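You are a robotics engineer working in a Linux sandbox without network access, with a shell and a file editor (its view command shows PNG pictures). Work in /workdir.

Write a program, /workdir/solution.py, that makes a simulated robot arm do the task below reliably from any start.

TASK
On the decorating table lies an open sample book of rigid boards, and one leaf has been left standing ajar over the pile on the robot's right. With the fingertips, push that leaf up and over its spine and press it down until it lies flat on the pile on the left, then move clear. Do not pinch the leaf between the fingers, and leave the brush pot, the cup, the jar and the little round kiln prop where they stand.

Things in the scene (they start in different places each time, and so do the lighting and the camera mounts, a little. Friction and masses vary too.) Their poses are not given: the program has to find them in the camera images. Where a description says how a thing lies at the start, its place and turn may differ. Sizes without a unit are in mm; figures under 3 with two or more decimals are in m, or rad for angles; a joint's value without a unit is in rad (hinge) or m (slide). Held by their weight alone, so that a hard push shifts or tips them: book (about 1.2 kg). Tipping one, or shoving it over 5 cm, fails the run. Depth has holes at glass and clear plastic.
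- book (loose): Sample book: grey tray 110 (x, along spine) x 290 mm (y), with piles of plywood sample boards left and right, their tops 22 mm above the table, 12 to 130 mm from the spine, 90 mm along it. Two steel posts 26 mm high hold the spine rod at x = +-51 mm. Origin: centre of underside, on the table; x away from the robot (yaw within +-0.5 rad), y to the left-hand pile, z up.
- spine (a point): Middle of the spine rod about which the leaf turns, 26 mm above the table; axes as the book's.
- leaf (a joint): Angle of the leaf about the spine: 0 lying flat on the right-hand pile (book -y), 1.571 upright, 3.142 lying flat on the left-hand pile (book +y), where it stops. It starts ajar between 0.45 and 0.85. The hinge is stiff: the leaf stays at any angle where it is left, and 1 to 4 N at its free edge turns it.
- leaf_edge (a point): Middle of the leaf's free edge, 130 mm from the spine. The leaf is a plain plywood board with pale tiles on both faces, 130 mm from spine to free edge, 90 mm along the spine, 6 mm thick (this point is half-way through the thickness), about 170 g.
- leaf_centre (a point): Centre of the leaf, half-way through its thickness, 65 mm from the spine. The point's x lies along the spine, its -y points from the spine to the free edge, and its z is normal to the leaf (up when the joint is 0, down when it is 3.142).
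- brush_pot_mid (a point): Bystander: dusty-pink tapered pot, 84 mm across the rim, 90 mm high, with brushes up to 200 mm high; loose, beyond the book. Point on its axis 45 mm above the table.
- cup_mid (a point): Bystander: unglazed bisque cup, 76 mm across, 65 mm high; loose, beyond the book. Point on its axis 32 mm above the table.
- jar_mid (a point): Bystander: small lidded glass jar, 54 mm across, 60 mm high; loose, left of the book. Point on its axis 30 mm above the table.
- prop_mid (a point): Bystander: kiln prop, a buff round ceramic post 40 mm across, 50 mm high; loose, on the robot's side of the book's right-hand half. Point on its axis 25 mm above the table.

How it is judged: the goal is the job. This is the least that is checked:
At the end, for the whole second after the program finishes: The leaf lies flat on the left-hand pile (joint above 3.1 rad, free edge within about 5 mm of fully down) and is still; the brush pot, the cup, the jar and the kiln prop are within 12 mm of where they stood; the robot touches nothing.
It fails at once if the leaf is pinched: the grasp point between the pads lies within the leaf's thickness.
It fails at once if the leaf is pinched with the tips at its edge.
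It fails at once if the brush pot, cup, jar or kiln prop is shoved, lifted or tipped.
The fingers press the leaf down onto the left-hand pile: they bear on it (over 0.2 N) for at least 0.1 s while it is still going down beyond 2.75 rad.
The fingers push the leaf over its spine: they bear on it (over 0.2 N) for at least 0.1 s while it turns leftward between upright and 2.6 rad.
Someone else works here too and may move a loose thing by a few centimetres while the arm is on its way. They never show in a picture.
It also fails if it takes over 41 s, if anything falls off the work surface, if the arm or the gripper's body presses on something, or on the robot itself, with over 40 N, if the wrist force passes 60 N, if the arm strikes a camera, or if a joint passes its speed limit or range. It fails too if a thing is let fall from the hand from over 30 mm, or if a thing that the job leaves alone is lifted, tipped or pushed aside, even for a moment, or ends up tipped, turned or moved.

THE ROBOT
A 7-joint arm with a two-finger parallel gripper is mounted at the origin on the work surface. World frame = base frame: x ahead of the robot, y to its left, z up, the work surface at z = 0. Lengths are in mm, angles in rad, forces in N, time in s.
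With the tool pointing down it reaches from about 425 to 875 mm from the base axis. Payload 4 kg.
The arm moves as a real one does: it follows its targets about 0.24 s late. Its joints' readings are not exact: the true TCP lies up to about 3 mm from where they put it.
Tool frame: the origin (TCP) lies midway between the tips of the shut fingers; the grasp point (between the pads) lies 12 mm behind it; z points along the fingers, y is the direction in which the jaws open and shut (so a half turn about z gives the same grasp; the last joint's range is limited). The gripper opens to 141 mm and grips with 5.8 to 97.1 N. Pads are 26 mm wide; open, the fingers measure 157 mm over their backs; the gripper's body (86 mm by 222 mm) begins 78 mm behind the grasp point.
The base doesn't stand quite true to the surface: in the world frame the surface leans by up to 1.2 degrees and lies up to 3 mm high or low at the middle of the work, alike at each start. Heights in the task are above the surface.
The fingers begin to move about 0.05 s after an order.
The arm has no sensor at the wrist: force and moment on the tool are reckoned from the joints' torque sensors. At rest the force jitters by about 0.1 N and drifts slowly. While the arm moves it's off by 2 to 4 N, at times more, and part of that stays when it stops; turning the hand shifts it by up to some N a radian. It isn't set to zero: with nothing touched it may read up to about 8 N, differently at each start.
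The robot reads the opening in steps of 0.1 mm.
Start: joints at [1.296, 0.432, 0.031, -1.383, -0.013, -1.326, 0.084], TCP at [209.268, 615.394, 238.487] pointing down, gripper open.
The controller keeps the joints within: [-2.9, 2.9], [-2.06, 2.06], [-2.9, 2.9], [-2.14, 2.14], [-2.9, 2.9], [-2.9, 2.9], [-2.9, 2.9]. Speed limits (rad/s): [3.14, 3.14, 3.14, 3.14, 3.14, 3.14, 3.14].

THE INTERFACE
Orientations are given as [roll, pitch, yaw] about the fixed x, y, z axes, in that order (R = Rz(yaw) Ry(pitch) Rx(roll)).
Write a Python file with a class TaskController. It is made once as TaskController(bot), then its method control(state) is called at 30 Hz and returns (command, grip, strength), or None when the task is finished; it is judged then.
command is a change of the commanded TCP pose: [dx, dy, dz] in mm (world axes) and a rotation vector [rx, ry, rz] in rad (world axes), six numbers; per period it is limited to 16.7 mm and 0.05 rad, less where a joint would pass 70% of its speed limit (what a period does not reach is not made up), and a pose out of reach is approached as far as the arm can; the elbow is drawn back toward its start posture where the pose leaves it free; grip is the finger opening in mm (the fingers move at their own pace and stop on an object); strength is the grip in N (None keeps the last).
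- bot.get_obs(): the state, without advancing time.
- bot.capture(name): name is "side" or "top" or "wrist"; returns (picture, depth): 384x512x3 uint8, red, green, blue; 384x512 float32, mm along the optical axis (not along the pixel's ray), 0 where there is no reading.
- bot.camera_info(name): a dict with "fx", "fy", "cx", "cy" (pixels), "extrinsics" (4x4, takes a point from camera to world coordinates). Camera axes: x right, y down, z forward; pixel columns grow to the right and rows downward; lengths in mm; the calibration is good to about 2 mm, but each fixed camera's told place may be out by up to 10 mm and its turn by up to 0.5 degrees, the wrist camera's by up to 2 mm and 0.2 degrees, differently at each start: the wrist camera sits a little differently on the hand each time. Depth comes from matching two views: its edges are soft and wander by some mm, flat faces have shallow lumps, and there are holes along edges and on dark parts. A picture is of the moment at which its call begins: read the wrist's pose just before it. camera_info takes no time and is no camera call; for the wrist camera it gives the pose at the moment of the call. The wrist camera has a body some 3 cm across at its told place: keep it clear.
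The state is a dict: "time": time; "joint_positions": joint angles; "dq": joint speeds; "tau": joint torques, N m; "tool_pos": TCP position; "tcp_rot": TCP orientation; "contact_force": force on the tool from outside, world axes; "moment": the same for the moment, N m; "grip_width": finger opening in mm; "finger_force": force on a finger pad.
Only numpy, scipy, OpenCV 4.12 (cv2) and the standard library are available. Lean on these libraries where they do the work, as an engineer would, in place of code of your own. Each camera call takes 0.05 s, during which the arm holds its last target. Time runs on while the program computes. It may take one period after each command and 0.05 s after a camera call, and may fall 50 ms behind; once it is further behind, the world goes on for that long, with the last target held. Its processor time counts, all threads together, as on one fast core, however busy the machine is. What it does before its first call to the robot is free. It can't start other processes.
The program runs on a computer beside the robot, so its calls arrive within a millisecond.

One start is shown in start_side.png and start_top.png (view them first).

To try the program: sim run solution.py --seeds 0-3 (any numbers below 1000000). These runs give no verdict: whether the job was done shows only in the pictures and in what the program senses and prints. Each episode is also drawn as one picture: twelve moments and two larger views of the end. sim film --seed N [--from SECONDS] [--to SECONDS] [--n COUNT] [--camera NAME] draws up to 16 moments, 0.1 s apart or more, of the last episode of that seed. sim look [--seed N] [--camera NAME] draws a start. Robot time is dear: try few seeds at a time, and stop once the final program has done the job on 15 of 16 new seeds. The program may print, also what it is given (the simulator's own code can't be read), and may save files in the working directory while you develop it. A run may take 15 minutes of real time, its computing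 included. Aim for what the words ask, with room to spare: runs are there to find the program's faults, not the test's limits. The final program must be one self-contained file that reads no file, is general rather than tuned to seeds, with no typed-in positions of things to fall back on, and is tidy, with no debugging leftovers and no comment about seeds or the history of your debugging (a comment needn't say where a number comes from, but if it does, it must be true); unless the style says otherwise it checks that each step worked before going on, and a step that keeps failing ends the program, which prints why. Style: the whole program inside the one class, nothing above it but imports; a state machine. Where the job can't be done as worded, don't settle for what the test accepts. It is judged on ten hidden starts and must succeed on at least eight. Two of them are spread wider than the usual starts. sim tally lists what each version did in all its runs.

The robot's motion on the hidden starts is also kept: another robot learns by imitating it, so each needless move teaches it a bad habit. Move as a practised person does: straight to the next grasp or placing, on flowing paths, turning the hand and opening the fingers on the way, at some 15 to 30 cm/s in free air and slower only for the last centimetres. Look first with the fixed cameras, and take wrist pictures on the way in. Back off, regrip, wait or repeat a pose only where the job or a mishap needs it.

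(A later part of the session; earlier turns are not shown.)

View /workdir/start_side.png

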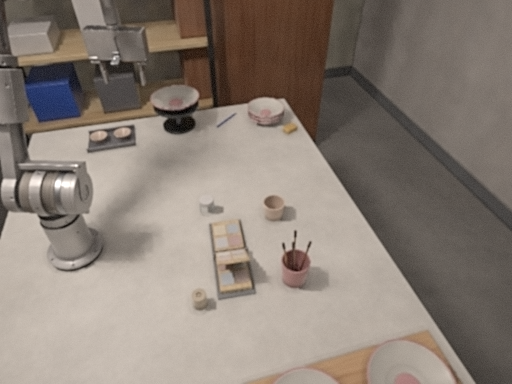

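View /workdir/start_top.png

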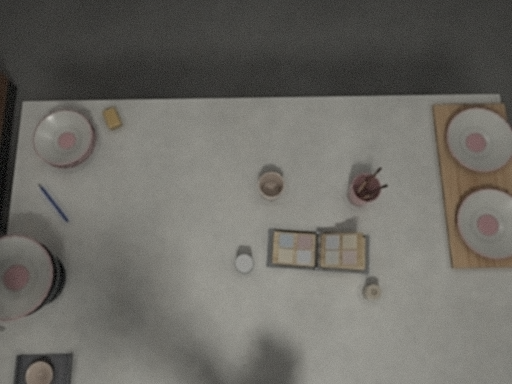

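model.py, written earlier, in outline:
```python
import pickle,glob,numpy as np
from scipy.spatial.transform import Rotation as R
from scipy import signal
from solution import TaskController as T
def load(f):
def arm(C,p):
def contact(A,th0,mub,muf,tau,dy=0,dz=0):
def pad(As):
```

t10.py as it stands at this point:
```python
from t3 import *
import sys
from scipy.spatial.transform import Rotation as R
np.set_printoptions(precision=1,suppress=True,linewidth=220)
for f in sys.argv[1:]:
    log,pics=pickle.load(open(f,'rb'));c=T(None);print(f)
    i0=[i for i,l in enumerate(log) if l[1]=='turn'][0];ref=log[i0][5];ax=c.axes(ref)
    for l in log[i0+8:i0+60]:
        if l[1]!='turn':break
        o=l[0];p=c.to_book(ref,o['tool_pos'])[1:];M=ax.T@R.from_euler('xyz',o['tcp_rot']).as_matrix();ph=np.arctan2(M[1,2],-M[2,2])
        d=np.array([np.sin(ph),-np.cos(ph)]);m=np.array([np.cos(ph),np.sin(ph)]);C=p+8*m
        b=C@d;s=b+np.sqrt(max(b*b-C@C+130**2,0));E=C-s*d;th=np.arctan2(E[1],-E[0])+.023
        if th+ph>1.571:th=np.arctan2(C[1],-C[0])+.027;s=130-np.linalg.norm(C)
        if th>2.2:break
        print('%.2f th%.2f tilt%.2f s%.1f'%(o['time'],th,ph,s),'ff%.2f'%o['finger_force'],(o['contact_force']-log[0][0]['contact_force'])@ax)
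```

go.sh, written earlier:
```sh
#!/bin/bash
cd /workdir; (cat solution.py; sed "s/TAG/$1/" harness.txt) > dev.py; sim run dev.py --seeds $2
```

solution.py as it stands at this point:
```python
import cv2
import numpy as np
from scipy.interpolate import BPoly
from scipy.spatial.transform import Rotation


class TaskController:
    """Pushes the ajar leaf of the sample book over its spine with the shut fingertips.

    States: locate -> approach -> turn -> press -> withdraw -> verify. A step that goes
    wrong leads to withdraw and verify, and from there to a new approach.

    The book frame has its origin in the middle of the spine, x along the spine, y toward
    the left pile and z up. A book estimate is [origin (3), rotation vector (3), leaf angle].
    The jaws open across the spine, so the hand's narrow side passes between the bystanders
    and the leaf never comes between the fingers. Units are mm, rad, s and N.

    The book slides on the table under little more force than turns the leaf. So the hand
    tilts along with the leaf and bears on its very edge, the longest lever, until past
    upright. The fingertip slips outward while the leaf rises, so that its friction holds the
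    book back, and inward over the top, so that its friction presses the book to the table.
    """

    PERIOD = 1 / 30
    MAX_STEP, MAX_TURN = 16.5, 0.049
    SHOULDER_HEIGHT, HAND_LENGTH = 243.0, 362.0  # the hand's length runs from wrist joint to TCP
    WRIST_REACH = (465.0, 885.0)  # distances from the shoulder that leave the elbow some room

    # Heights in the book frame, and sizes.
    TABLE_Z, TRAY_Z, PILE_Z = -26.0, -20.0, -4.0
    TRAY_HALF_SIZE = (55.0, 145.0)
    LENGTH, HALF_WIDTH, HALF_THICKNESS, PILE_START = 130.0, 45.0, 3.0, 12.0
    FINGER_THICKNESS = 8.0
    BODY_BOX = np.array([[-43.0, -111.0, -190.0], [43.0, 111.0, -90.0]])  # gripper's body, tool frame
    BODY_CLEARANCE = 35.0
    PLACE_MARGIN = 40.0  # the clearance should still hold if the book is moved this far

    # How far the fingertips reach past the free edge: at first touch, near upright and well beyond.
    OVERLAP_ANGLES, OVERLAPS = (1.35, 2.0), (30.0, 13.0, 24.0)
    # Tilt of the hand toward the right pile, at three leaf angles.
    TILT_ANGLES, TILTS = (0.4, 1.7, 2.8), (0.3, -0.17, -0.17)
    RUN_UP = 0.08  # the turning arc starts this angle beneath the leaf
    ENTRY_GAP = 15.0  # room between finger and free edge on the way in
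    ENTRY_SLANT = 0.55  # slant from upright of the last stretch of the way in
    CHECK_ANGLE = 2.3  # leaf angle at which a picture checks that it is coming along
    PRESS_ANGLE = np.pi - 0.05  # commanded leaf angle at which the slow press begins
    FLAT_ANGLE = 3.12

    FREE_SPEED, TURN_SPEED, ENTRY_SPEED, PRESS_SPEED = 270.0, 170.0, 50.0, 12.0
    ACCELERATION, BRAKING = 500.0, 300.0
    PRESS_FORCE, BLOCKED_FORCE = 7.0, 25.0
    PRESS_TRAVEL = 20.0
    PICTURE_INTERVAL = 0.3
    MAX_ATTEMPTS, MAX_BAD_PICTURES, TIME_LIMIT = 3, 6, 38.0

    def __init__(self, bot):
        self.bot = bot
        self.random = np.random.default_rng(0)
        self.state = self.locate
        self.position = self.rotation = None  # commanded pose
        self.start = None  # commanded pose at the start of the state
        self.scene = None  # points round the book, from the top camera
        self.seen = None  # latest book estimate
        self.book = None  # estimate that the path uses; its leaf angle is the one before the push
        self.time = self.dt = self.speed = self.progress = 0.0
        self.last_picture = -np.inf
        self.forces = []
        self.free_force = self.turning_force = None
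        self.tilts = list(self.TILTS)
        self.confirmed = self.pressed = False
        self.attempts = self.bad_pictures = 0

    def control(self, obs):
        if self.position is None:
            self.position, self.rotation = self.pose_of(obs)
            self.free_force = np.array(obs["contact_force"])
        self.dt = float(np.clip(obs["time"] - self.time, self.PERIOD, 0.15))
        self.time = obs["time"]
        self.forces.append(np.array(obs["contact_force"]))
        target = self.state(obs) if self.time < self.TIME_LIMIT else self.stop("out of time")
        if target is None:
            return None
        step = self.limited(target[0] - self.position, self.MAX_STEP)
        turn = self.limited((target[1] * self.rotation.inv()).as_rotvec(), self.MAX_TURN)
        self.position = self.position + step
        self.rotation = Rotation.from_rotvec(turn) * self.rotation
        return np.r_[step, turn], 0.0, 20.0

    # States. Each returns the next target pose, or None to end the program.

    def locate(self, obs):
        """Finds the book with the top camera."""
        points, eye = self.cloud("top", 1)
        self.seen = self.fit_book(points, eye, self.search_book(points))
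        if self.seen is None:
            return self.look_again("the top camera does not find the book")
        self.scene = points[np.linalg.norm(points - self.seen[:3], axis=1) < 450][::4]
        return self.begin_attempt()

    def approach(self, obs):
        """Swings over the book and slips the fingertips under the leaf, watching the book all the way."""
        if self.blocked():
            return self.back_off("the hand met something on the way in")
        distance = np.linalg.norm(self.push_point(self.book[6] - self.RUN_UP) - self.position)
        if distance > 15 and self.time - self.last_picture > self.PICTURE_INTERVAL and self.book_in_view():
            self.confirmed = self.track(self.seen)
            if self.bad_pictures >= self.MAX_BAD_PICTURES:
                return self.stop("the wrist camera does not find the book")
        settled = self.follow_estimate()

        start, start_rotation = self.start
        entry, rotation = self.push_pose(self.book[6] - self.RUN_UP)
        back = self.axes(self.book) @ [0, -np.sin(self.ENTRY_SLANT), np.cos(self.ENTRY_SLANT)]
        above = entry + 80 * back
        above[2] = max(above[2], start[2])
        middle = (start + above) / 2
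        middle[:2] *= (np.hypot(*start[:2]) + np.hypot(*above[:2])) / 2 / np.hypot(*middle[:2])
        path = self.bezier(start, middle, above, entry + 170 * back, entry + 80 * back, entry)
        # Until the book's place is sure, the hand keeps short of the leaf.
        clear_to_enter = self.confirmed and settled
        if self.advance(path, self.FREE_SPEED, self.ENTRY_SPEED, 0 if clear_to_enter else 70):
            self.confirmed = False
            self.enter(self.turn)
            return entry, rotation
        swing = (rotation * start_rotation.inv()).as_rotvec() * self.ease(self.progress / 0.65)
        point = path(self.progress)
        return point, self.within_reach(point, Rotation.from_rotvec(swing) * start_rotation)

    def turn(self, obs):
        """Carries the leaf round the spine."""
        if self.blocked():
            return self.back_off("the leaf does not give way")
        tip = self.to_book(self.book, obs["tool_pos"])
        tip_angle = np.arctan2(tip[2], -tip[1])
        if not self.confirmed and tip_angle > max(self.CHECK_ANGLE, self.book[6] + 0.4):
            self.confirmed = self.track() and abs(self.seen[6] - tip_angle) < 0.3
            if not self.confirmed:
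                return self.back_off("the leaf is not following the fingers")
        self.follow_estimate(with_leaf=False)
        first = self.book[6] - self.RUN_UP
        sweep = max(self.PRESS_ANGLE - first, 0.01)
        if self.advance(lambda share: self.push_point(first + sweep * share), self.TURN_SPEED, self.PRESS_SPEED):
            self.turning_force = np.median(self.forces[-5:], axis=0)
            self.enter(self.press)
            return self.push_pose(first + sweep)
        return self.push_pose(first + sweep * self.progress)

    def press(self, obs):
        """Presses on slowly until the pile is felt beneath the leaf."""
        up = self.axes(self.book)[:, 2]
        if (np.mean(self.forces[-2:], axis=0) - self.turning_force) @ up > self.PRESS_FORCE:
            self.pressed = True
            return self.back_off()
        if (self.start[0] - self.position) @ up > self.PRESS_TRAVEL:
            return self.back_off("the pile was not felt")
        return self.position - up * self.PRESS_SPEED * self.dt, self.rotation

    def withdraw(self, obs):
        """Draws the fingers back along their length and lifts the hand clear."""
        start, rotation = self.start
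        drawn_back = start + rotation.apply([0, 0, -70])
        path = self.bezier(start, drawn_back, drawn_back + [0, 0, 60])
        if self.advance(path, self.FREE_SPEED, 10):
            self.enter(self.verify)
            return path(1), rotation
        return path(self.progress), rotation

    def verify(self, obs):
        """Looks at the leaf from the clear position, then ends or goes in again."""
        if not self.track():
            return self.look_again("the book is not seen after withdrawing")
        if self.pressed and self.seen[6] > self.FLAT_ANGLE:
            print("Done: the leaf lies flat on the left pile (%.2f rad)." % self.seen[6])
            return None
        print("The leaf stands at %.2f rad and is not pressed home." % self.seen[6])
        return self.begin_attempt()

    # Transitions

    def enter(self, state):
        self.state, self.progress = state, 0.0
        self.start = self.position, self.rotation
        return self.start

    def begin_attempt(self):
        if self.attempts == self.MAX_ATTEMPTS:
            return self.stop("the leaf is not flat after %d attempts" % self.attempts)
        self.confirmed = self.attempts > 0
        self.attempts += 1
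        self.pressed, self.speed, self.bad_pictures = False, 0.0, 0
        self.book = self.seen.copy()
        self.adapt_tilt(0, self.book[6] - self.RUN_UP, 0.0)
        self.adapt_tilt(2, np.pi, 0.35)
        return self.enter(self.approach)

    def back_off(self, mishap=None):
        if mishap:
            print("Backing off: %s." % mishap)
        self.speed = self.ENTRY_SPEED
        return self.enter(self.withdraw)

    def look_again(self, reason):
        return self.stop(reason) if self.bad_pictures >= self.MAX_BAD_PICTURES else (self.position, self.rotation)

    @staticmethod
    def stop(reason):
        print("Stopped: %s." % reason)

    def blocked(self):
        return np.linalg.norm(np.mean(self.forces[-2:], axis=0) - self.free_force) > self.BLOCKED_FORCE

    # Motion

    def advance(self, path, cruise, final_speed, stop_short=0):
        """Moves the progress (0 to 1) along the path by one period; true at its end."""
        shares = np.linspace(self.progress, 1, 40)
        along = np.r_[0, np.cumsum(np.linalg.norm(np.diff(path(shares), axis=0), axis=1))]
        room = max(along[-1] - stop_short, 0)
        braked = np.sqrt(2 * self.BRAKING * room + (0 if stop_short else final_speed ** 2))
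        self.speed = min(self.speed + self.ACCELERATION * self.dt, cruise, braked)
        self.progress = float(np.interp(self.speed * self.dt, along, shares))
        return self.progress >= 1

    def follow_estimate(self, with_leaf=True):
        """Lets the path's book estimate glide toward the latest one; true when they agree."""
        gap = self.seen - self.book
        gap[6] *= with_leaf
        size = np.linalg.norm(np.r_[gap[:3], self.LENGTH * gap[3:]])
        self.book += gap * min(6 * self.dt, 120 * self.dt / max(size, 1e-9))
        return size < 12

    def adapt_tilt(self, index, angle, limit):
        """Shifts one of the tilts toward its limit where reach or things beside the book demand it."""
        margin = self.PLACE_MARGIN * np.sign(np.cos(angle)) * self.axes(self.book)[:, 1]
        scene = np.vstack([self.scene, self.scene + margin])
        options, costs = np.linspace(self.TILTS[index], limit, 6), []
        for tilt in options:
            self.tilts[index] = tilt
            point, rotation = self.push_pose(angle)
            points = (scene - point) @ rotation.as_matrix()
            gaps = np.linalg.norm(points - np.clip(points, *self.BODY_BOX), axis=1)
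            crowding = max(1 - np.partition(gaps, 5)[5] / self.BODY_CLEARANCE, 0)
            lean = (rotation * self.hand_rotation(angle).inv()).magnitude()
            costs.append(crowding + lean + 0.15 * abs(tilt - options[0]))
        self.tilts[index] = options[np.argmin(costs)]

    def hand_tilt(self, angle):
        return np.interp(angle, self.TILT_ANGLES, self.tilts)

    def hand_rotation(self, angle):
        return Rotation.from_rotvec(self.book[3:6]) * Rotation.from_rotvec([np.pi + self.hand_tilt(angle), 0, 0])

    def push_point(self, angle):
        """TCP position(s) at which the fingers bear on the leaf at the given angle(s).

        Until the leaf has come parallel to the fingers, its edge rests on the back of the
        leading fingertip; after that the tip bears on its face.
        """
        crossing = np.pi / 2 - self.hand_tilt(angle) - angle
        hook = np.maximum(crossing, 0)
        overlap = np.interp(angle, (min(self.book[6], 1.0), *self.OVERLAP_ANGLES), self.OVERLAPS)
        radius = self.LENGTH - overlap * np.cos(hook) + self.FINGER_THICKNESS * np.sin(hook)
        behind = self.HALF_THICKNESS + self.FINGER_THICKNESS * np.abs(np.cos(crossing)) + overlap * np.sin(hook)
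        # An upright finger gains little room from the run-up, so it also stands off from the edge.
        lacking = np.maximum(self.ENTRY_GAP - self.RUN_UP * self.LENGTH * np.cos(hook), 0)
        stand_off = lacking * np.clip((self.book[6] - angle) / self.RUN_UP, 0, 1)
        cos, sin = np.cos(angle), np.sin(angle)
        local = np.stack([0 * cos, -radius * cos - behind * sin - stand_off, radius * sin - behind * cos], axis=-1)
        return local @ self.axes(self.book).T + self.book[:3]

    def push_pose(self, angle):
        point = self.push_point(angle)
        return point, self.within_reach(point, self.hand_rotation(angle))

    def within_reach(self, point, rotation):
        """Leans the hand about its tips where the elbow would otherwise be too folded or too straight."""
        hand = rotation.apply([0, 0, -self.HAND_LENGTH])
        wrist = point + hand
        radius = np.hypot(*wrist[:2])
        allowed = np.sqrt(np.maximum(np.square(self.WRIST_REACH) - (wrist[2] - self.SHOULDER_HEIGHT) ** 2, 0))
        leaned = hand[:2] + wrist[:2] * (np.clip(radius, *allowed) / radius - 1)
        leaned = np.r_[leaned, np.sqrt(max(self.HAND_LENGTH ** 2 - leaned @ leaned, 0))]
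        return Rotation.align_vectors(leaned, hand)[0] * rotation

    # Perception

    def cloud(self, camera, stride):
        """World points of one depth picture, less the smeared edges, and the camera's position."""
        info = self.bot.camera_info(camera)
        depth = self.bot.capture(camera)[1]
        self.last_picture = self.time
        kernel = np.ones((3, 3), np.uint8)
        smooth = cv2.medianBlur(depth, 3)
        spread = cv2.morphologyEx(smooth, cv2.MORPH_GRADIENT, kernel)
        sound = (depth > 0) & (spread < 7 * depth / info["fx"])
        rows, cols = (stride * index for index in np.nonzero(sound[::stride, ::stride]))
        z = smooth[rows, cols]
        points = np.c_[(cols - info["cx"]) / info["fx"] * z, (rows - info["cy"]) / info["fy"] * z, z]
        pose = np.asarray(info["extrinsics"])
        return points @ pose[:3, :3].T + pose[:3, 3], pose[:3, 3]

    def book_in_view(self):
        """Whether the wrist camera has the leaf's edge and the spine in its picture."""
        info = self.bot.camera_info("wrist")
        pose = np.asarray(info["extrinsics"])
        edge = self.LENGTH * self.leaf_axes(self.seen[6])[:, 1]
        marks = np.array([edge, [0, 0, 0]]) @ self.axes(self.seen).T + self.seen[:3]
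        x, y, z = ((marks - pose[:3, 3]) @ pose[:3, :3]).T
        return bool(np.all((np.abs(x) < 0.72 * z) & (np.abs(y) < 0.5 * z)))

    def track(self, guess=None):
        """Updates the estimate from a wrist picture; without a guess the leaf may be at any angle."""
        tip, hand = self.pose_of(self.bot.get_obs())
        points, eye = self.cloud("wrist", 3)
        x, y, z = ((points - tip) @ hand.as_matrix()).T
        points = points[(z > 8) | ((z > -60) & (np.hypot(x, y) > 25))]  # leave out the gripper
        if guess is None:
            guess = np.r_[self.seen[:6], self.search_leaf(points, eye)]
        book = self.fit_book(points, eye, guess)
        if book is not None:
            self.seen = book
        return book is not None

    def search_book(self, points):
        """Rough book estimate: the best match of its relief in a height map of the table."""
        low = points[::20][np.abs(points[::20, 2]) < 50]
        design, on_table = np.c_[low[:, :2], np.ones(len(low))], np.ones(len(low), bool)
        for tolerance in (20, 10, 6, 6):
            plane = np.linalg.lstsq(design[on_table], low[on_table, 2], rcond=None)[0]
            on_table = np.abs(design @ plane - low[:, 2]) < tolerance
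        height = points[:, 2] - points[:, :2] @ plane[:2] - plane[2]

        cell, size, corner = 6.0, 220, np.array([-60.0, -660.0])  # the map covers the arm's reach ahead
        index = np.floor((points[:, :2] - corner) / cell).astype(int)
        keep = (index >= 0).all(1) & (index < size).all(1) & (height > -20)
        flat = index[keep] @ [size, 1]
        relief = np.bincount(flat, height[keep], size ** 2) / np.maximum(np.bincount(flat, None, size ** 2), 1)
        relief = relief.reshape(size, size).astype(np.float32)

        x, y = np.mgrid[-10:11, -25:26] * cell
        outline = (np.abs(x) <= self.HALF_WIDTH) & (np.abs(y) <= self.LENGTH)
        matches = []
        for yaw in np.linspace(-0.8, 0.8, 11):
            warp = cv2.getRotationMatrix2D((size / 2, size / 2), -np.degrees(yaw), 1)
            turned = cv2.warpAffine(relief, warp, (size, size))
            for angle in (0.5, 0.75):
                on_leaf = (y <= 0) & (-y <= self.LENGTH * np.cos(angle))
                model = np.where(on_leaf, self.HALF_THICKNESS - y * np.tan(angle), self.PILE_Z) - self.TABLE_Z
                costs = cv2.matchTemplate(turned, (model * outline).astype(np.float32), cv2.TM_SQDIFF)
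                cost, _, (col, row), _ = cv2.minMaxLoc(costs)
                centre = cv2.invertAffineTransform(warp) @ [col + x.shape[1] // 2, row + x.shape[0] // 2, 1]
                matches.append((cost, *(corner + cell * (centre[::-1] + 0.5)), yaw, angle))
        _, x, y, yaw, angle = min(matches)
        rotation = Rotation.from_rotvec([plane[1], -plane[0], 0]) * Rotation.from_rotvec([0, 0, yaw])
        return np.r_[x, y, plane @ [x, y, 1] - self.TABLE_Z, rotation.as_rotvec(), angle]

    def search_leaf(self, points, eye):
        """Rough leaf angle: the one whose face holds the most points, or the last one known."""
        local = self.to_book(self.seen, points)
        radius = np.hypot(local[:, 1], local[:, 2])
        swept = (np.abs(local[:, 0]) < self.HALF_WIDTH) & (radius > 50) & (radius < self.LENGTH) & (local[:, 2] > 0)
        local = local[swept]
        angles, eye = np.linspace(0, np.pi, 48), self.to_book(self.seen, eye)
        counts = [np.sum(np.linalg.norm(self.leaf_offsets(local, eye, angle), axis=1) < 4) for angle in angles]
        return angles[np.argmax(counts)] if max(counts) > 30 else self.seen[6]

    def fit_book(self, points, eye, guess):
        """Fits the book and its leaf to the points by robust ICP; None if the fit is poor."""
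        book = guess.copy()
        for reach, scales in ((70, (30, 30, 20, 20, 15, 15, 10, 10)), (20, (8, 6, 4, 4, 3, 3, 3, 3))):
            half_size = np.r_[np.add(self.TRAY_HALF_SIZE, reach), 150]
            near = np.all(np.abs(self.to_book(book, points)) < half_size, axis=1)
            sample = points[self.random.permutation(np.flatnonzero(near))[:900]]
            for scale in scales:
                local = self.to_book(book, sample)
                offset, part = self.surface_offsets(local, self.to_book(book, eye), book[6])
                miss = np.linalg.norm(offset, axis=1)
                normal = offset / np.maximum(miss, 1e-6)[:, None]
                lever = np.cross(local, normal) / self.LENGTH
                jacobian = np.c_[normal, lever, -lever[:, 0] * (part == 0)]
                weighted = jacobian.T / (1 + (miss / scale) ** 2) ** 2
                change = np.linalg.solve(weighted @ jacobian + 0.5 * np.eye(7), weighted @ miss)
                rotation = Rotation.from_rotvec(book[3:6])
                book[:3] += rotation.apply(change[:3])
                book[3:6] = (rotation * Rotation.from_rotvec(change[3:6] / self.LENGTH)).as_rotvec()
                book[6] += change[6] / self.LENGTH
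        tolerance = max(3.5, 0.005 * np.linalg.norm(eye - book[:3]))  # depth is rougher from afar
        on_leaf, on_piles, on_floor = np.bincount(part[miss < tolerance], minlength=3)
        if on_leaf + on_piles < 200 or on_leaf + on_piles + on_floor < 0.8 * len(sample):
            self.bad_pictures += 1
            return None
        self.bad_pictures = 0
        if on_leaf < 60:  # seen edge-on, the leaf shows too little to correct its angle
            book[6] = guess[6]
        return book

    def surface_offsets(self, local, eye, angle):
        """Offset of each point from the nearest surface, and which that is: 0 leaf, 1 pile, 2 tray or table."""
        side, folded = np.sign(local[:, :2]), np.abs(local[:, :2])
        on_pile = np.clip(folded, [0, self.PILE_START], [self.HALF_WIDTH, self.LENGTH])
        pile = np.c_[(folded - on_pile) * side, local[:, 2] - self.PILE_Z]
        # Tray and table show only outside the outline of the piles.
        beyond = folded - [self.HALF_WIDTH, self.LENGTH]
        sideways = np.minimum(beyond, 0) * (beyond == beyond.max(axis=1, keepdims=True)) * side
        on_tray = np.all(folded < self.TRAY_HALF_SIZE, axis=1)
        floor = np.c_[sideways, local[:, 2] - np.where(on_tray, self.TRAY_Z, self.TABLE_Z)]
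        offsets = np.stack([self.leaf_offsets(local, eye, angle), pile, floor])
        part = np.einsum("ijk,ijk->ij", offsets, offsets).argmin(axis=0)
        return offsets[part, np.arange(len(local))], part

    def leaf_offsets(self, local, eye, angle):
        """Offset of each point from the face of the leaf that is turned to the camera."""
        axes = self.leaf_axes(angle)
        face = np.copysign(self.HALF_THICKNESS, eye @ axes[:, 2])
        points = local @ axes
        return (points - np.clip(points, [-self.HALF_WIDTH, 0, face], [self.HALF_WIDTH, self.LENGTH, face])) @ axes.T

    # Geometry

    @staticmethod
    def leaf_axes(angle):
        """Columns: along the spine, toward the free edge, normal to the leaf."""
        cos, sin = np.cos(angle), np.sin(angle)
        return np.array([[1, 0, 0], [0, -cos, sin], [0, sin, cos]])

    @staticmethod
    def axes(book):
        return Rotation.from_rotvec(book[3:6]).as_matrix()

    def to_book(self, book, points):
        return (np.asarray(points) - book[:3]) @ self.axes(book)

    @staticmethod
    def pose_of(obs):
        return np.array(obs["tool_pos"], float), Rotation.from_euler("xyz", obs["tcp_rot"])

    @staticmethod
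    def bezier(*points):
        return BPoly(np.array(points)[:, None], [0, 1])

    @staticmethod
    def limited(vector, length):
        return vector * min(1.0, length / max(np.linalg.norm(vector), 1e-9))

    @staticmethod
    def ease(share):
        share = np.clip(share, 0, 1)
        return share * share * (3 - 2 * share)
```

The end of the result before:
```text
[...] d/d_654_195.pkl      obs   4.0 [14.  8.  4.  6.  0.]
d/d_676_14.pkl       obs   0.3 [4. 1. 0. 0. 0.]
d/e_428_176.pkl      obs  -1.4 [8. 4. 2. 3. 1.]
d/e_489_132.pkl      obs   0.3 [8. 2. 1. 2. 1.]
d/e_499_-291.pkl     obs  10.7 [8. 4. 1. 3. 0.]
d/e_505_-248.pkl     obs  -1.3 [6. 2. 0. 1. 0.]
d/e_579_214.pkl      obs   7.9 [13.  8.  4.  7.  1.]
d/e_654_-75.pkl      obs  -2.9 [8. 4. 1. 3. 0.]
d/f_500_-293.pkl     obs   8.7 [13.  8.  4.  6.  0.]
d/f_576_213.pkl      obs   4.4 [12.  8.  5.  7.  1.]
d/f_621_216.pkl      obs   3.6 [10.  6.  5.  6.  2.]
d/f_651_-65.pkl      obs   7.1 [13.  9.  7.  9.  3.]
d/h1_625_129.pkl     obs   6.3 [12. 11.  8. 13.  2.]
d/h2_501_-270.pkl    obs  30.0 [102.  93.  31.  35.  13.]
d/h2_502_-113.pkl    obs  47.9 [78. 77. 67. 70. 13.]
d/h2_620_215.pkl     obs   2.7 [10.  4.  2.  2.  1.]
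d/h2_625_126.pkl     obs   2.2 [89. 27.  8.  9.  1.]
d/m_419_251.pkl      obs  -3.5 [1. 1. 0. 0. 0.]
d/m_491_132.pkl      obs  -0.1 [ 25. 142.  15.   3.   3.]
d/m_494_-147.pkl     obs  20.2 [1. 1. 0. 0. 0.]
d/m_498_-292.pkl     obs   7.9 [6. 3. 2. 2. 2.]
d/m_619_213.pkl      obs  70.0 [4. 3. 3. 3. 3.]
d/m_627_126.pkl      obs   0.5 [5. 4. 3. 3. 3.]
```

```bash
cd /workdir; cat > design.py <<'E'
from model import *
import sys
from multiprocessing import Pool
D,AP=pickle.load(open('model.pkl','rb'))
ang=lambda A:np.arctan2(A[:,1],-A[:,0])
LIB=[]
for d in D:
    M=arm(d['C'],AP);k=d['k'];a=ang(M);k+=np.argmin(a[k:k+20]);u=np.c_[-np.cos(a),np.sin(a)]
    rr=np.hypot(*d['A'][:,:2].T);aa=ang(d['A'])
    LIB.append((a[k:]-0,np.interp(a[k:],np.maximum.accumulate(aa[k:]),rr[k:])-np.hypot(*M[k:,:2].T)))
def path(th0,P):
    a=np.linspace(th0-P['run'],np.pi-.05,400)
    tilt=np.interp(a,*P['tilt']);ka,ks=P['s'];s=np.interp(a,[th0 if k is None else k for k in ka],ks)
    cr=np.pi/2-tilt-a;h=np.maximum(cr,0);r=130-s*np.cos(h)+8*np.sin(h);b=3+8*abs(np.cos(cr))+s*np.sin(h)
    so=np.maximum(15-P['run']*130*np.cos(h),0)*np.clip((th0-a)/P['run'],0,1)
    X=np.c_[-r*np.cos(a)-b*np.sin(a)-so,r*np.sin(a)-b*np.cos(a),tilt];L=np.r_[0,np.cumsum(np.hypot(*np.diff(X[:,:2],axis=0).T))]
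    out=[];d=100;v0=P.get('v0',50)
    while d>0:out.append(X[0]+[-d*np.sin(.55),d*np.cos(.55),0]);d-=np.sqrt(v0*v0+600*d)*DT
    k=len(out);x=0;v=v0
    while x<L[-1]:out.append([np.interp(x,L,X[:,j]) for j in range(3)]);v=min(v+500*DT,P['v'],np.sqrt(144+600*(L[-1]-x)));x+=v*DT
    return np.array(out),k
def ev(P,n=300):
    rg=np.random.default_rng(0);ths=np.array([.45,.55,.65,.75,.85]);base=[]
    for t in ths:C,k=path(t,P);base.append(cut(arm(C,AP)[k:]))
    As=[];idx=np.arange(n)%5
    for i in idx:
        A=base[i].copy();la,lr=LIB[rg.integers(len(LIB))];r=np.hypot(*A[:,:2].T);A[:,:2]*=(1+np.interp(ang(A),la,lr)/r)[:,None];As.append(A)
    mub=rg.uniform(.16,.21,n)
    m,y,th,sm=contact(pad(As),ths[idx],mub,rg.uniform(.7,1.4,n),.222,rg.normal(0,2.5,n),rg.normal(0,2,n))
    return '%-10s slide p50 %4.1f p90 %5.1f p99 %5.1f  >15mm %4.1f%%  minright %.0f lost %d smin p1 %.1f p50 %.1f'%(P['n'],*np.percentile(m,[50,90,99]),(m>15).mean()*100,y.min(),(th<2).sum(),*np.percentile(sm,[1,50]))
def run(Ps):
    with Pool(4) as p:print('\n'.join(p.map(ev,Ps)))
if __name__=='__main__':
    N=None;Ps=[dict(n='final16',run=.11,v=150,tilt=([.8,1.3,1.9,2.5,3],[.3,.276,.21,.145,.12]),s=([.55,1.35,2.6],[26,15,21])),
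    dict(n='h2',run=.11,v=150,tilt=([.8,1.3,1.9,2.5,3],[.3,.276,.21,.145,.12]),s=([.5,1.1,2.1],[25,15,27])),
    dict(n='m',run=.08,v=170,tilt=([.4,1.7],[.3,-.17]),s=([N,1.35,2.],[30,13,24]))]
    for v in(110,150):
      for nm,tl in dict(A=([.4,1.7],[.3,-.17]),B=([.95,1.62],[.3,-.1]),C=([.4,1.7],[.15,0]),E=([.4,1.9],[.2,-.35]),F=([.4,1.7],[.3,.3])).items():
        for s in(([N,1.65,2.3],[35,10,22]),([N,1.8,2.4],[35,12,22])):
            Ps.append(dict(n='%s%d_%.2f'%(nm,v,s[0][1]),run=.08,v=v,tilt=tl,s=s))
    run(Ps)
E
time OMP_NUM_THREADS=1 python3 design.py
```

```text
final16    slide p50  5.3 p90  64.8 p99 376.5  >15mm 26.3%  minright 0 lost 39 smin p1 0.6 p50 10.4
h2         slide p50 43.7 p90 125.3 p99 431.4  >15mm 64.0%  minright 0 lost 138 smin p1 0.5 p50 13.4
m          slide p50  2.7 p90 131.1 p99 149.8  >15mm 23.7%  minright 0 lost 52 smin p1 0.8 p50 15.1
A110_1.65  slide p50  1.7 p90  20.2 p99 129.0  >15mm 16.0%  minright 0 lost 16 smin p1 3.0 p50 12.7
A110_1.80  slide p50  4.2 p90  37.1 p99 135.6  >15mm 23.0%  minright 0 lost 30 smin p1 4.3 p50 14.2
B110_1.65  slide p50  1.6 p90  16.4 p99  35.7  >15mm 11.0%  minright 0 lost 2 smin p1 7.3 p50 12.7
B110_1.80  slide p50  5.0 p90  24.4 p99 110.9  >15mm 18.7%  minright 0 lost 14 smin p1 8.2 p50 14.0
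C110_1.65  slide p50  4.7 p90  24.8 p99 119.7  >15mm 20.7%  minright 0 lost 11 smin p1 2.3 p50 11.9
C110_1.80  slide p50 10.8 p90  41.3 p99 120.5  >15mm 34.0%  minright 0 lost 29 smin p1 1.4 p50 13.2
E110_1.65  slide p50  2.1 p90  30.7 p99 147.1  >15mm 25.0%  minright 0 lost 31 smin p1 0.4 p50 12.5
E110_1.80  slide p50  3.7 p90  73.8 p99 147.8  >15mm 31.7%  minright 0 lost 55 smin p1 0.2 p50 14.2
F110_1.65  slide p50  4.6 p90  19.3 p99  34.2  >15mm 19.7%  minright 0 lost 2 smin p1 4.3 p50 8.8
F110_1.80  slide p50 11.1 p90  33.5 p99  87.0  >15mm 40.7%  minright 0 lost 20 smin p1 4.7 p50 10.3
A150_1.65  slide p50  2.2 p90  33.0 p99 137.7  >15mm 19.7%  minright 0 lost 25 smin p1 0.4 p50 13.3
A150_1.80  slide p50  4.4 p90  58.5 p99 140.7  >15mm 25.3%  minright 0 lost 44 smin p1 0.4 p50 14.5
B150_1.65  slide p50  2.3 p90  21.2 p99 123.9  >15mm 13.0%  minright 0 lost 11 smin p1 3.4 p50 13.2
B150_1.80  slide p50  4.9 p90  33.8 p99 130.8  >15mm 19.7%  minright 0 lost 21 smin p1 5.1 p50 14.3
C150_1.65  slide p50  3.8 p90  34.9 p99 242.5  >15mm 22.0%  minright 0 lost 25 smin p1 0.5 p50 12.0
C150_1.80  slide p50  7.9 p90  67.6 p99 243.5  >15mm 29.7%  minright 0 lost 41 smin p1 0.4 p50 13.1
E150_1.65  slide p50  2.7 p90  35.6 p99 143.7  >15mm 25.7%  minright 0 lost 37 smin p1 0.2 p50 13.4
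E150_1.80  slide p50  4.0 p90  65.0 p99 165.4  >15mm 30.3%  minright 0 lost 59 smin p1 0.4 p50 15.0
F150_1.65  slide p50  4.3 p90  19.9 p99  96.9  >15mm 15.3%  minright 0 lost 6 smin p1 3.5 p50 8.9
F150_1.80  slide p50  8.5 p90  28.0 p99 105.0  >15mm 33.3%  minright 0 lost 12 smin p1 4.7 p50 10.1

real	0m3.575s
user	0m10.305s
sys	0m0.155s
```

```bash
cd /workdir; cat > opt.py <<'E'
from design import *
from scipy.optimize import differential_evolution
def sim(P,n=400,seed=0,lo=.175,hi=.22):
    rg=np.random.default_rng(seed);ths=np.array([.45,.55,.65,.75,.85]);base=[]
    for t in ths:C,k=path(t,P);base.append(cut(arm(C,AP)[k:]))
    As=[];idx=np.arange(n)%5
    for i in idx:
        A=base[i].copy();la,lr=LIB[rg.integers(len(LIB))];r=np.hypot(*A[:,:2].T);A[:,:2]*=(1+np.interp(ang(A),la,lr)/r)[:,None];As.append(A)
    return contact(pad(As),ths[idx],rg.uniform(lo,hi,n),rg.uniform(.85,1.15,n),rg.uniform(.21,.24,n),rg.normal(0,2.5,n),rg.normal(0,2,n))
def mk(x):
    s0,s1,sw,s2,s3,p0,ta,p1,tb,v=x
    return dict(n='o',run=.08,v=v,tilt=([ta,tb],[p0,p1]),s=([None,1.2,sw,sw+.5],[s0,s1,s2,s3]))
def cost(x):
    m,y,th,sm=sim(mk(x));return np.minimum(m,40).mean()+2*np.maximum(9-sm[m<30],0).mean()
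def show(nm,P):
    for lo,hi in((.175,.22),(.16,.175)):
        m,y,th,sm=sim(P,1000,5,lo,hi);print('%-8s mu %.3f-%.3f p50 %4.1f p90 %5.1f p99 %5.1f >10mm %4.1f%% >20mm %4.1f%% right %.0f smin p1 %.1f p50 %.1f'%(nm,lo,hi,*np.percentile(m,[50,90,99]),(m>10).mean()*100,(m>20).mean()*100,y.min(),*np.percentile(sm,[1,50])))
if __name__=='__main__':
    N=None
    show('final16',dict(run=.11,v=150,tilt=([.8,1.3,1.9,2.5,3],[.3,.276,.21,.145,.12]),s=([.55,1.35,2.6],[26,15,21])))
    show('m',dict(run=.08,v=170,tilt=([.4,1.7],[.3,-.17]),s=([N,1.35,2.],[30,13,24])))
    show('B',dict(run=.08,v=110,tilt=([.95,1.62],[.3,-.1]),s=([N,1.65,2.3],[35,10,22])))
    r=differential_evolution(cost,[(28,36),(14,30),(1.35,1.8),(7,16),(14,30),(.1,.45),(.5,1.2),(-.25,.2),(1.4,1.9),(90,180)],popsize=5,maxiter=35,workers=4,updating='deferred',seed=1,polish=False)
    np.set_printoptions(precision=2,suppress=True);print(r.fun,r.x);print(r.population[np.argsort(r.population_energies)[:6]]);show('opt',mk(r.x))
E
time OMP_NUM_THREADS=1 python3 opt.py
```

```text
final16  mu 0.175-0.220 p50  3.2 p90  32.4 p99 128.8 >10mm 23.1% >20mm 14.9% right 0 smin p1 2.4 p50 10.0
final16  mu 0.160-0.175 p50 14.8 p90 119.6 p99 323.5 >10mm 64.5% >20mm 39.7% right 0 smin p1 0.6 p50 12.5
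m        mu 0.175-0.220 p50  2.0 p90  38.6 p99 148.2 >10mm 17.8% >20mm 13.5% right 0 smin p1 0.6 p50 15.3
m        mu 0.160-0.175 p50  4.7 p90 139.0 p99 153.2 >10mm 35.9% >20mm 27.8% right 0 smin p1 0.3 p50 14.9
B        mu 0.175-0.220 p50  1.3 p90  12.4 p99  26.2 >10mm 13.3% >20mm  2.9% right 0 smin p1 7.1 p50 12.7
B        mu 0.160-0.175 p50  4.2 p90  20.5 p99 113.6 >10mm 25.3% >20mm 10.7% right 0 smin p1 5.8 p50 12.8
1.3946287169228333 [ 35.98  14.05   1.52  12.45  26.5    0.45   0.95  -0.24   1.85 148.82]
[[ 35.98  14.05   1.52  12.45  26.5    0.45   0.95  -0.24   1.85 148.82]
 [ 35.93  14.07   1.53  12.72  25.9    0.45   0.9   -0.23   1.84 149.47]
 [ 35.53  14.45   1.56   9.71  25.74   0.45   0.94  -0.24   1.85 146.58]
 [ 35.65  14.65   1.46  10.07  25.89   0.45   1.    -0.18   1.68 147.5 ]
 [ 35.6   14.26   1.5   11.32  26.89   0.45   0.92  -0.19   1.8  148.52]
 [ 35.85  14.3    1.53  11.64  24.81   0.45   0.99  -0.23   1.89 149.77]]
opt      mu 0.175-0.220 p50  0.0 p90   4.8 p99  16.8 >10mm  3.7% >20mm  0.7% right 0 smin p1 10.6 p50 16.3
opt      mu 0.160-0.175 p50  0.5 p90  11.0 p99 128.7 >10mm 10.8% >20mm  6.3% right 0 smin p1 9.5 p50 16.1

real	3m13.001s
user	11m26.165s
sys	0m0.310s
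```

```bash
cd /workdir; cat > opt2.py <<'E'
from opt import *
S=([None,1.2,1.55,2.05],[36,14,12,26])
def job(e):
    k=.95+(.45-e)/(.62/.81)
    show('cap%.2f'%e,dict(run=.08,v=150,tilt=([k,1.76],[e,-.17]),s=S))
with Pool(4) as p:p.map(job,[.45,.3,.15,0.])
E
OMP_NUM_THREADS=1 python3 opt2.py
python3 - <<'E'
s=open('solution.py').read()
def rep(a,b):
    global s
    assert s.count(a)==1,a
    s=s.replace(a,b)
def between(a,b,new):
    global s
    i=s.index(a);j=s.index(b,i);s=s[:i]+new+s[j:]
between("    # How far the fingertips reach past","    RUN_UP =","""    # How far the fingertips reach past the free edge: at first touch, then at these leaf angles.
    OVERLAP_ANGLES, OVERLAPS = (1.2, 1.55, 2.05), (36.0, 14.0, 12.0, 26.0)
    # Tilt of the hand toward the right pile at these leaf angles; nearly parallel to the leaf over the top.
    TILT_ANGLES, TILTS = (0.95, 1.76, 2.8), (0.45, -0.17, -0.17)
""")
rep("270.0, 170.0, 50.0","270.0, 150.0, 50.0")
rep("""        return np.interp(angle, self.TILT_ANGLES, self.tilts)
""","""        \"\"\"Tilt at the given leaf angle(s); a reduced entry tilt is held until the usual course falls below it.\"\"\"
        course = np.interp(angle, self.TILT_ANGLES, (self.TILTS[0], *self.tilts[1:]))
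        return np.where(angle < self.TILT_ANGLES[1], np.minimum(course, self.tilts[0]), course)
""")
open('solution.py','w').write(s)
E
OMP_NUM_THREADS=1 python3 reach.py | head -21; for s in 2011 106 2014 5 112 7; do ./go.sh n $s | grep -v -e '^1 run' -e drawn -e printed; done; python3 rep.py d/n_*; python3 t10.py d/n_* | awk '/pkl/||NR%3==0'
```

```text
cap0.45  mu 0.175-0.220 p50  0.0 p90   5.0 p99  12.8 >10mm  3.3% >20mm  0.5% right 0 smin p1 10.3 p50 15.9
cap0.45  mu 0.160-0.175 p50  0.4 p90  10.3 p99 121.2 >10mm 10.5% >20mm  5.2% right 0 smin p1 9.6 p50 15.8
cap0.15  mu 0.175-0.220 p50  0.5 p90  18.1 p99 136.9 >10mm 16.2% >20mm  9.5% right 0 smin p1 1.5 p50 14.3
cap0.15  mu 0.160-0.175 p50  1.6 p90 133.0 p99 146.2 >10mm 30.9% >20mm 26.4% right 0 smin p1 0.3 p50 13.6
cap0.30  mu 0.175-0.220 p50  0.1 p90   8.8 p99 125.2 >10mm  8.7% >20mm  4.9% right 0 smin p1 6.6 p50 15.6
cap0.30  mu 0.160-0.175 p50  0.9 p90  84.1 p99 141.7 >10mm 21.2% >20mm 15.7% right 0 smin p1 2.7 p50 15.3
cap0.00  mu 0.175-0.220 p50  1.2 p90  35.4 p99 139.8 >10mm 23.1% >20mm 15.9% right 0 smin p1 0.3 p50 13.3
cap0.00  mu 0.160-0.175 p50 11.9 p90 134.6 p99 153.8 >10mm 51.5% >20mm 38.1% right 0 smin p1 0.1 p50 11.1
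x 370 y  100 yaw-0.55 lean1  err  0.0 j4 -2.06..-1.38 speed0.38 lowbody 79 camx 147 t6.1 tilt[ 0.   -0.17 -0.17]
x 370 y  100 yaw 0.00 lean1  err  0.0 j4 -2.08..-1.38 speed0.70 lowbody 55 camx 102 t6.1 tilt[ 0.45 -0.17 -0.17]
x 370 y  100 yaw 0.55 lean1  err  0.0 j4 -2.12..-1.38 speed0.65 lowbody 67 camx 117 t6.1 tilt[ 0.45 -0.17 -0.17]
x 400 y    0 yaw-0.55 lean1  err  0.0 j4 -2.03..-1.38 speed0.73 lowbody 40 camx 135 t6.4 tilt[ 0.45 -0.17 -0.17]
x 400 y    0 yaw 0.00 lean1  err  0.0 j4 -2.08..-1.38 speed0.63 lowbody 67 camx  87 t6.5 tilt[ 0.45 -0.17 -0.17]
x 400 y    0 yaw 0.55 lean1  err  0.0 j4 -2.10..-1.38 speed0.66 lowbody 67 camx  98 t6.5 tilt[ 0.45 -0.17  0.35]
x 420 y -200 yaw-0.55 lean1  err  0.0 j4 -1.95..-1.38 speed0.48 lowbody 67 camx  83 t7.1 tilt[ 0.45 -0.17 -0.17]
x 420 y -200 yaw 0.00 lean1  err  0.0 j4 -2.03..-1.38 speed0.57 lowbody 67 camx  83 t7.3 tilt[ 0.45 -0.17  0.14]
x 420 y -200 yaw 0.55 lean1  err  0.0 j4 -2.06..-1.16 speed0.56 lowbody 67 camx  83 t7.3 tilt[ 0.45 -0.17  0.25]
x 401 y  117 yaw-0.55 lean1  err  0.0 j4 -2.05..-1.38 speed0.28 lowbody 89 camx 133 t6.1 tilt[ 0.   -0.17 -0.17]
x 401 y  117 yaw 0.00 lean1  err  0.0 j4 -2.02..-1.38 speed0.64 lowbody 62 camx  93 t6.1 tilt[ 0.45 -0.17 -0.17]
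x 401 y  117 yaw 0.55 lean1  err  0.0 j4 -2.11..-1.38 speed0.65 lowbody 67 camx 100 t6.1 tilt[ 0.45 -0.17 -0.17]
x 456 y  250 yaw-0.55 lean1  err  0.0 j4 -2.06..-1.38 speed0.33 lowbody106 camx  96 t5.6 tilt[ 0.   -0.17 -0.17]
x 456 y  250 yaw 0.00 lean1  err  0.0 j4 -1.99..-1.38 speed0.55 lowbody 67 camx  83 t5.7 tilt[ 0.45 -0.17 -0.17]
x 456 y  250 yaw 0.55 lean1  err  0.0 j4 -1.87..-1.38 speed0.46 lowbody 67 camx  83 t5.8 tilt[ 0.45 -0.17 -0.17]
x 400 y  250 yaw-0.55 lean1  err  0.0 j4 -2.06..-1.38 speed0.32 lowbody 93 camx 112 t5.6 tilt[ 0.   -0.17 -0.17]
x 400 y  250 yaw 0.00 lean1  err  0.0 j4 -2.06..-1.38 speed0.37 lowbody106 camx  96 t5.8 tilt[ 0.   -0.17 -0.17]
x 400 y  250 yaw 0.55 lean1  err  0.0 j4 -1.97..-1.38 speed0.52 lowbody 67 camx  83 t5.7 tilt[ 0.45 -0.17 -0.17]
x 520 y  200 yaw-0.55 lean1  err  0.0 j4 -2.01..-1.38 speed0.31 lowbody106 camx  83 t5.9 tilt[ 0.   -0.17 -0.17]
x 520 y  200 yaw 0.00 lean1  err  0.0 j4 -1.83..-1.38 speed0.46 lowbody 67 camx  83 t6.0 tilt[ 0.45 -0.17 -0.17]
x 520 y  200 yaw 0.55 lean1  err  0.0 j4 -1.84..-1.34 speed0.45 lowbody 67 camx  83 t6.0 tilt[ 0.45 -0.17 -0.17]
seed 2011: ran (9.88 s, 0.07 s of it while the program computed)
  peaks (forces smoothed over 0.04 s; joint_speed as a share of its limit): {'wrist_N': 16.44, 'joint_speed': 0.46}
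    Done: the leaf lies flat on the left pile (3.14 rad).
    saved n_487_-168 [ 0.45 -0.17 -0.17]
seed 106: ran (10.5 s, 0.08 s of it while the program computed)
  peaks (forces smoothed over 0.04 s; joint_speed as a share of its limit): {'wrist_N': 17.0, 'joint_speed': 0.34}
    Done: the leaf lies flat on the left pile (3.14 rad).
    saved n_496_-301 [ 0.45 -0.17 -0.17]
seed 2014: ran (9.04 s, 0.06 s of it while the program computed)
  peaks (forces smoothed over 0.04 s; joint_speed as a share of its limit): {'wrist_N': 13.71, 'joint_speed': 0.36}
    Done: the leaf lies flat on the left pile (3.14 rad).
    saved n_626_123 [ 0.45 -0.17 -0.17]
seed 5: ran (9.12 s, 0.07 s of it while the program computed)
  peaks (forces smoothed over 0.04 s; joint_speed as a share of its limit): {'wrist_N': 15.96, 'joint_speed': 0.42}
    Done: the leaf lies flat on the left pile (3.14 rad).
    saved n_617_210 [ 0.45 -0.17 -0.17]
seed 112: ran (9.28 s, 0.05 s of it while the program computed)
  peaks (forces smoothed over 0.04 s; joint_speed as a share of its limit): {'wrist_N': 18.34, 'joint_speed': 0.19}
    Done: the leaf lies flat on the left pile (3.14 rad).
    saved n_490_132 [ 0.   -0.17 -0.17]
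seed 7: ran (9.25 s)
  peaks (forces smoothed over 0.04 s; joint_speed as a share of its limit): {'wrist_N': 14.3, 'joint_speed': 0.38}
    Done: the leaf lies flat on the left pile (3.14 rad).
    saved n_654_191 [ 0.45 -0.17 -0.17]
d/n_487_-168.pkl yaw-0.27 th0.71 end3.136 raw [-0.6 -2. ] slide [-5.6 -2.5] jar [-39. 196.] r@contact 107 a0.48 r [114.2 114.8 110.8 106.3 101.6] ffup1.0 nocontact 0 
    press [ -1.5 100.9   5.6] gap20 j4 -1.93 -1.38 j2 0.59 ['3.4s:11', '3.7s:1', '4.0s:3', '4.3s:1'] hold 0
d/n_490_132.pkl yaw-0.49 th0.48 end3.139 raw [1.8 0.4] slide [nan nan] jar [nan nan] r@contact 129 a0.21 r [119.6 119.8 115.1 106.8 102.2] ffup0.8 nocontact 0 
    press [  1.4 102.6   2.8] gap30 j4 -2.05 -1.38 j2 0.63 ['1.8s:13', '2.1s:1', '2.4s:1', '2.8s:1', '3.1s:2'] hold 0
d/n_496_-301.pkl yaw-0.04 th0.83 end3.138 raw [-1.2 -0. ] slide [-5.2 -4.3] jar [-42.1 187.3] r@contact 104 a0.63 r [114.4 115.6 111.2 104.7 101.8] ffup1.0 nocontact 0 
    press [ -1.2 102.8   3.1] gap14 j4 -1.95 -1.14 j2 0.78 ['3.8s:5', '4.1s:1', '4.4s:1', '4.8s:2'] hold 0
d/n_617_210.pkl yaw-0.22 th0.47 end3.136 raw [-0.3 -3.5] slide [-0.4 -4.9] jar [ 57.  206.3] r@contact 115 a0.22 r [111.8 114.7 111.3 106.  101.3] ffup0.9 nocontact 0 
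    press [  1.9 102.9   5.2] gap23 j4 -1.78 -1.20 j2 0.80 ['2.2s:3', '2.5s:3', '2.9s:4', '3.2s:3'] hold 0
d/n_626_123.pkl yaw0.03 th0.77 end3.138 raw [-2.8 -0.7] slide [-12.5  -3. ] jar [-45.3 178.6] r@contact 104 a0.55 r [110.7 111.5 110.4 105.2 100.9] ffup0.9 nocontact 0 
    press [  2.  103.4   6.1] gap19 j4 -1.59 -1.38 j2 0.70 ['2.6s:6', '2.9s:2', '3.2s:0', '3.5s:3'] hold 0
d/n_654_191.pkl yaw-0.28 th0.56 end3.137 raw [-0.5 -0.1] slide [-1.7 -3.3] jar [ -9.9 192.7] r@contact 111 a0.32 r [112.9 115.  111.6 106.  101.2] ffup0.9 nocontact 0 
    press [ -1.5 102.1   3.1] gap20 j4 -1.71 -1.10 j2 0.84 ['2.4s:3', '2.7s:2', '3.0s:3', '3.3s:2'] hold 0
d/n_487_-168.pkl
4.88 th0.66 tilt0.45 s31.6 ff0.00 [-0.8 -2.9 -3. ]
4.98 th0.72 tilt0.45 s31.1 ff0.94 [-1.6 -3.6 -4.2]
5.08 th0.79 tilt0.44 s26.1 ff0.92 [ 2.1 -2.6 -3.4]
5.18 th0.88 tilt0.41 s22.2 ff1.04 [-1.6 -5.4 -2.3]
5.28 th1.01 tilt0.35 s20.8 ff0.94 [-0.1 -4.8 -3.5]
5.38 th1.13 tilt0.28 s18.2 ff0.93 [-0.2 -6.1 -2.4]
5.48 th1.25 tilt0.19 s17.0 ff0.90 [-0.2 -6.2 -2.1]
5.58 th1.37 tilt0.10 s16.5 ff0.87 [-0.1 -5.8  0.3]
5.68 th1.49 tilt0.01 s17.2 ff1.07 [-1.2 -5.1  2.6]
5.78 th1.63 tilt-0.07 s19.4 ff0.95 [-0.5 -4.6  2.2]
5.88 th1.79 tilt-0.12 s19.4 ff0.90 [-1.7 -3.3  0.1]
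5.98 th1.90 tilt-0.14 s20.2 ff0.90 [-1.3 -3.7  3.6]
6.08 th2.03 tilt-0.16 s21.1 ff0.84 [-0.8 -3.8  3. ]
6.18 th2.16 tilt-0.16 s21.4 ff0.77 [-2.3 -3.8  1.8]
d/n_490_132.pkl
3.82 th0.27 tilt-0.03 s11.4 ff0.00 [ 2.  -3.4 -1.8]
3.92 th0.47 tilt-0.02 s29.3 ff0.92 [ 2.2 -4.4 -3.5]
4.02 th0.53 tilt-0.01 s27.3 ff0.96 [ 2.2 -4.6 -2.9]
4.12 th0.65 tilt-0.01 s27.6 ff0.90 [ 0.9 -3.2 -2.2]
4.22 th0.76 tilt-0.01 s26.9 ff0.85 [-0.4 -3.2 -2.1]
4.32 th0.87 tilt-0.00 s24.6 ff0.80 [ 1.1 -3.4 -1.8]
4.42 th0.98 tilt-0.00 s21.7 ff0.77 [ 0.3 -3.2 -3. ]
4.52 th1.07 tilt-0.00 s17.8 ff0.77 [ 0.2 -4.3 -1.2]
4.62 th1.17 tilt-0.00 s16.0 ff0.76 [ 1.2 -3.1 -2.9]
4.72 th1.29 tilt0.00 s14.0 ff0.76 [ 1.  -3.7 -1.5]
4.82 th1.40 tilt-0.00 s12.4 ff0.77 [-0.1 -4.9 -0.3]
4.92 th1.51 tilt-0.04 s12.5 ff1.17 [ 0.5 -5.5  2.6]
5.02 th1.64 tilt-0.09 s14.3 ff0.99 [ 0.4 -3.2  2.2]
5.12 th1.77 tilt-0.13 s16.6 ff0.87 [ 1.2 -4.2  3.1]
5.22 th1.90 tilt-0.15 s19.0 ff0.93 [ 0.9 -4.2  2.5]
5.32 th2.05 tilt-0.16 s20.6 ff0.90 [ 1.  -3.6  2.8]
5.42 th2.19 tilt-0.16 s21.3 ff0.83 [ 1.6 -2.1  3.1]
d/n_496_-301.pkl
5.40 th0.77 tilt0.45 s32.7 ff0.00 [ 1.6 -2.9  0. ]
5.50 th0.84 tilt0.44 s31.0 ff0.93 [ 3.2 -4.2 -2.2]
5.60 th0.90 tilt0.40 s24.2 ff0.98 [ 1.2 -6.3 -3.4]
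5.70 th1.01 tilt0.35 s21.2 ff0.92 [ 2.1 -2.9 -1.4]
5.80 th1.13 tilt0.27 s18.0 ff0.91 [ 2.5 -3.6 -0.4]
5.90 th1.24 tilt0.19 s16.3 ff0.89 [ 0.5 -4.3 -0.9]
6.00 th1.37 tilt0.10 s15.8 ff0.88 [ 1.4 -4.6 -0.1]
6.10 th1.49 tilt0.00 s16.3 ff1.11 [ 1.  -4.7  2.6]
6.20 th1.63 tilt-0.08 s18.5 ff1.00 [ 0.6 -4.5  2.8]
6.30 th1.80 tilt-0.12 s20.3 ff0.94 [ 2.2 -2.2  2.7]
6.40 th1.92 tilt-0.15 s21.9 ff0.93 [ 1.3 -3.4  3.5]
6.50 th2.05 tilt-0.16 s22.7 ff0.85 [ 2.5 -3.7  2.1]
6.60 th2.18 tilt-0.16 s23.2 ff0.82 [ 1.1 -3.   3.4]
d/n_617_210.pkl
3.86 th0.38 tilt0.45 s25.2 ff0.00 [ 1.8 -3.2 -1.1]
3.96 th0.46 tilt0.44 s29.1 ff1.29 [ 2.9 -5.1 -2.4]
4.06 th0.56 tilt0.44 s29.6 ff1.05 [ 1.7 -4.7 -3.2]
4.16 th0.67 tilt0.45 s28.9 ff1.00 [ 2.3 -4.1 -3.3]
4.26 th0.77 tilt0.44 s26.6 ff0.98 [ 2.7 -3.4 -3. ]
4.36 th0.87 tilt0.41 s23.8 ff0.99 [ 2.4 -4.8 -2.5]
4.46 th0.99 tilt0.36 s22.3 ff1.00 [ 3.6 -4.1 -2.1]
4.56 th1.12 tilt0.29 s20.9 ff0.95 [ 3.5 -4.8 -3.2]
4.66 th1.24 tilt0.21 s17.6 ff0.93 [ 4.6 -4.7 -2.1]
4.76 th1.37 tilt0.12 s16.7 ff0.88 [ 3.6 -4.3 -1.5]
4.86 th1.50 tilt0.03 s16.9 ff0.96 [ 2.6 -3.6  2. ]
4.96 th1.63 tilt-0.06 s18.3 ff0.93 [ 3.5 -1.9  2. ]
5.06 th1.79 tilt-0.11 s19.2 ff0.97 [ 3.7 -2.8  1.6]
5.16 th1.92 tilt-0.14 s20.3 ff0.86 [ 2.4 -3.   3.1]
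5.26 th2.04 tilt-0.16 s21.3 ff0.79 [ 2.6 -1.2  1.9]
5.36 th2.17 tilt-0.16 s22.0 ff0.72 [ 2.7 -1.6  2.1]
d/n_626_123.pkl
4.14 th0.72 tilt0.45 s33.0 ff0.00 [ 1.7  0.4 -0.2]
4.24 th0.79 tilt0.45 s32.7 ff0.87 [ 2.2  0.5 -2.1]
4.34 th0.83 tilt0.42 s25.3 ff0.88 [ 2.3 -1.8 -2.2]
4.44 th0.94 tilt0.38 s22.9 ff0.90 [ 2.7 -1.5 -1.9]
4.54 th1.08 tilt0.32 s22.6 ff0.87 [ 2.5  0.2 -0.1]
4.64 th1.19 tilt0.24 s21.2 ff0.89 [ 3.  -1.9 -0.2]
4.74 th1.31 tilt0.15 s20.6 ff0.87 [ 2.8 -1.1 -0.6]
4.84 th1.44 tilt0.06 s19.6 ff0.85 [ 2.  -2.1 -0.6]
4.94 th1.57 tilt-0.03 s19.2 ff1.01 [ 2.7 -1.2  4.3]
5.04 th1.73 tilt-0.09 s19.9 ff1.06 [ 1.5 -0.5  2.7]
5.14 th1.88 tilt-0.13 s20.6 ff0.95 [1.7 0.3 3.4]
5.24 th1.99 tilt-0.15 s21.6 ff0.93 [2.1 0.5 3.5]
5.34 th2.11 tilt-0.16 s22.5 ff0.89 [2.4 0.7 4.2]
d/n_654_191.pkl
3.95 th0.51 tilt0.45 s30.1 ff0.00 [-0.8 -3.5 -2. ]
4.05 th0.59 tilt0.44 s30.2 ff0.98 [-2.3 -4.7 -4.3]
4.15 th0.69 tilt0.44 s28.7 ff0.97 [-0.6 -5.3 -3.7]
4.25 th0.79 tilt0.44 s26.3 ff0.97 [-0.4 -5.5 -4.1]
4.35 th0.89 tilt0.40 s24.1 ff0.97 [ 0.4 -6.  -2.8]
4.45 th1.02 tilt0.35 s22.8 ff0.94 [ 0.9 -4.3 -2.9]
4.55 th1.14 tilt0.27 s18.8 ff0.93 [ 0.8 -5.4 -1.2]
4.65 th1.27 tilt0.19 s16.9 ff0.90 [ 0.5 -4.1 -3. ]
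4.75 th1.39 tilt0.10 s16.2 ff0.88 [-0.4 -5.3 -1.4]
4.85 th1.52 tilt0.01 s16.7 ff1.02 [-1.1 -5.2  1.7]
4.95 th1.66 tilt-0.07 s18.3 ff0.90 [-0.2 -4.1  2.8]
5.05 th1.82 tilt-0.12 s19.0 ff0.87 [-1.2 -2.8  2.5]
5.15 th1.94 tilt-0.14 s20.4 ff0.87 [-0.2 -4.3  2.8]
5.25 th2.06 tilt-0.16 s21.3 ff0.81 [-1.2 -4.2  3.5]
5.35 th2.19 tilt-0.17 s22.1 ff0.75 [-1.7 -3.8  3.3]
```

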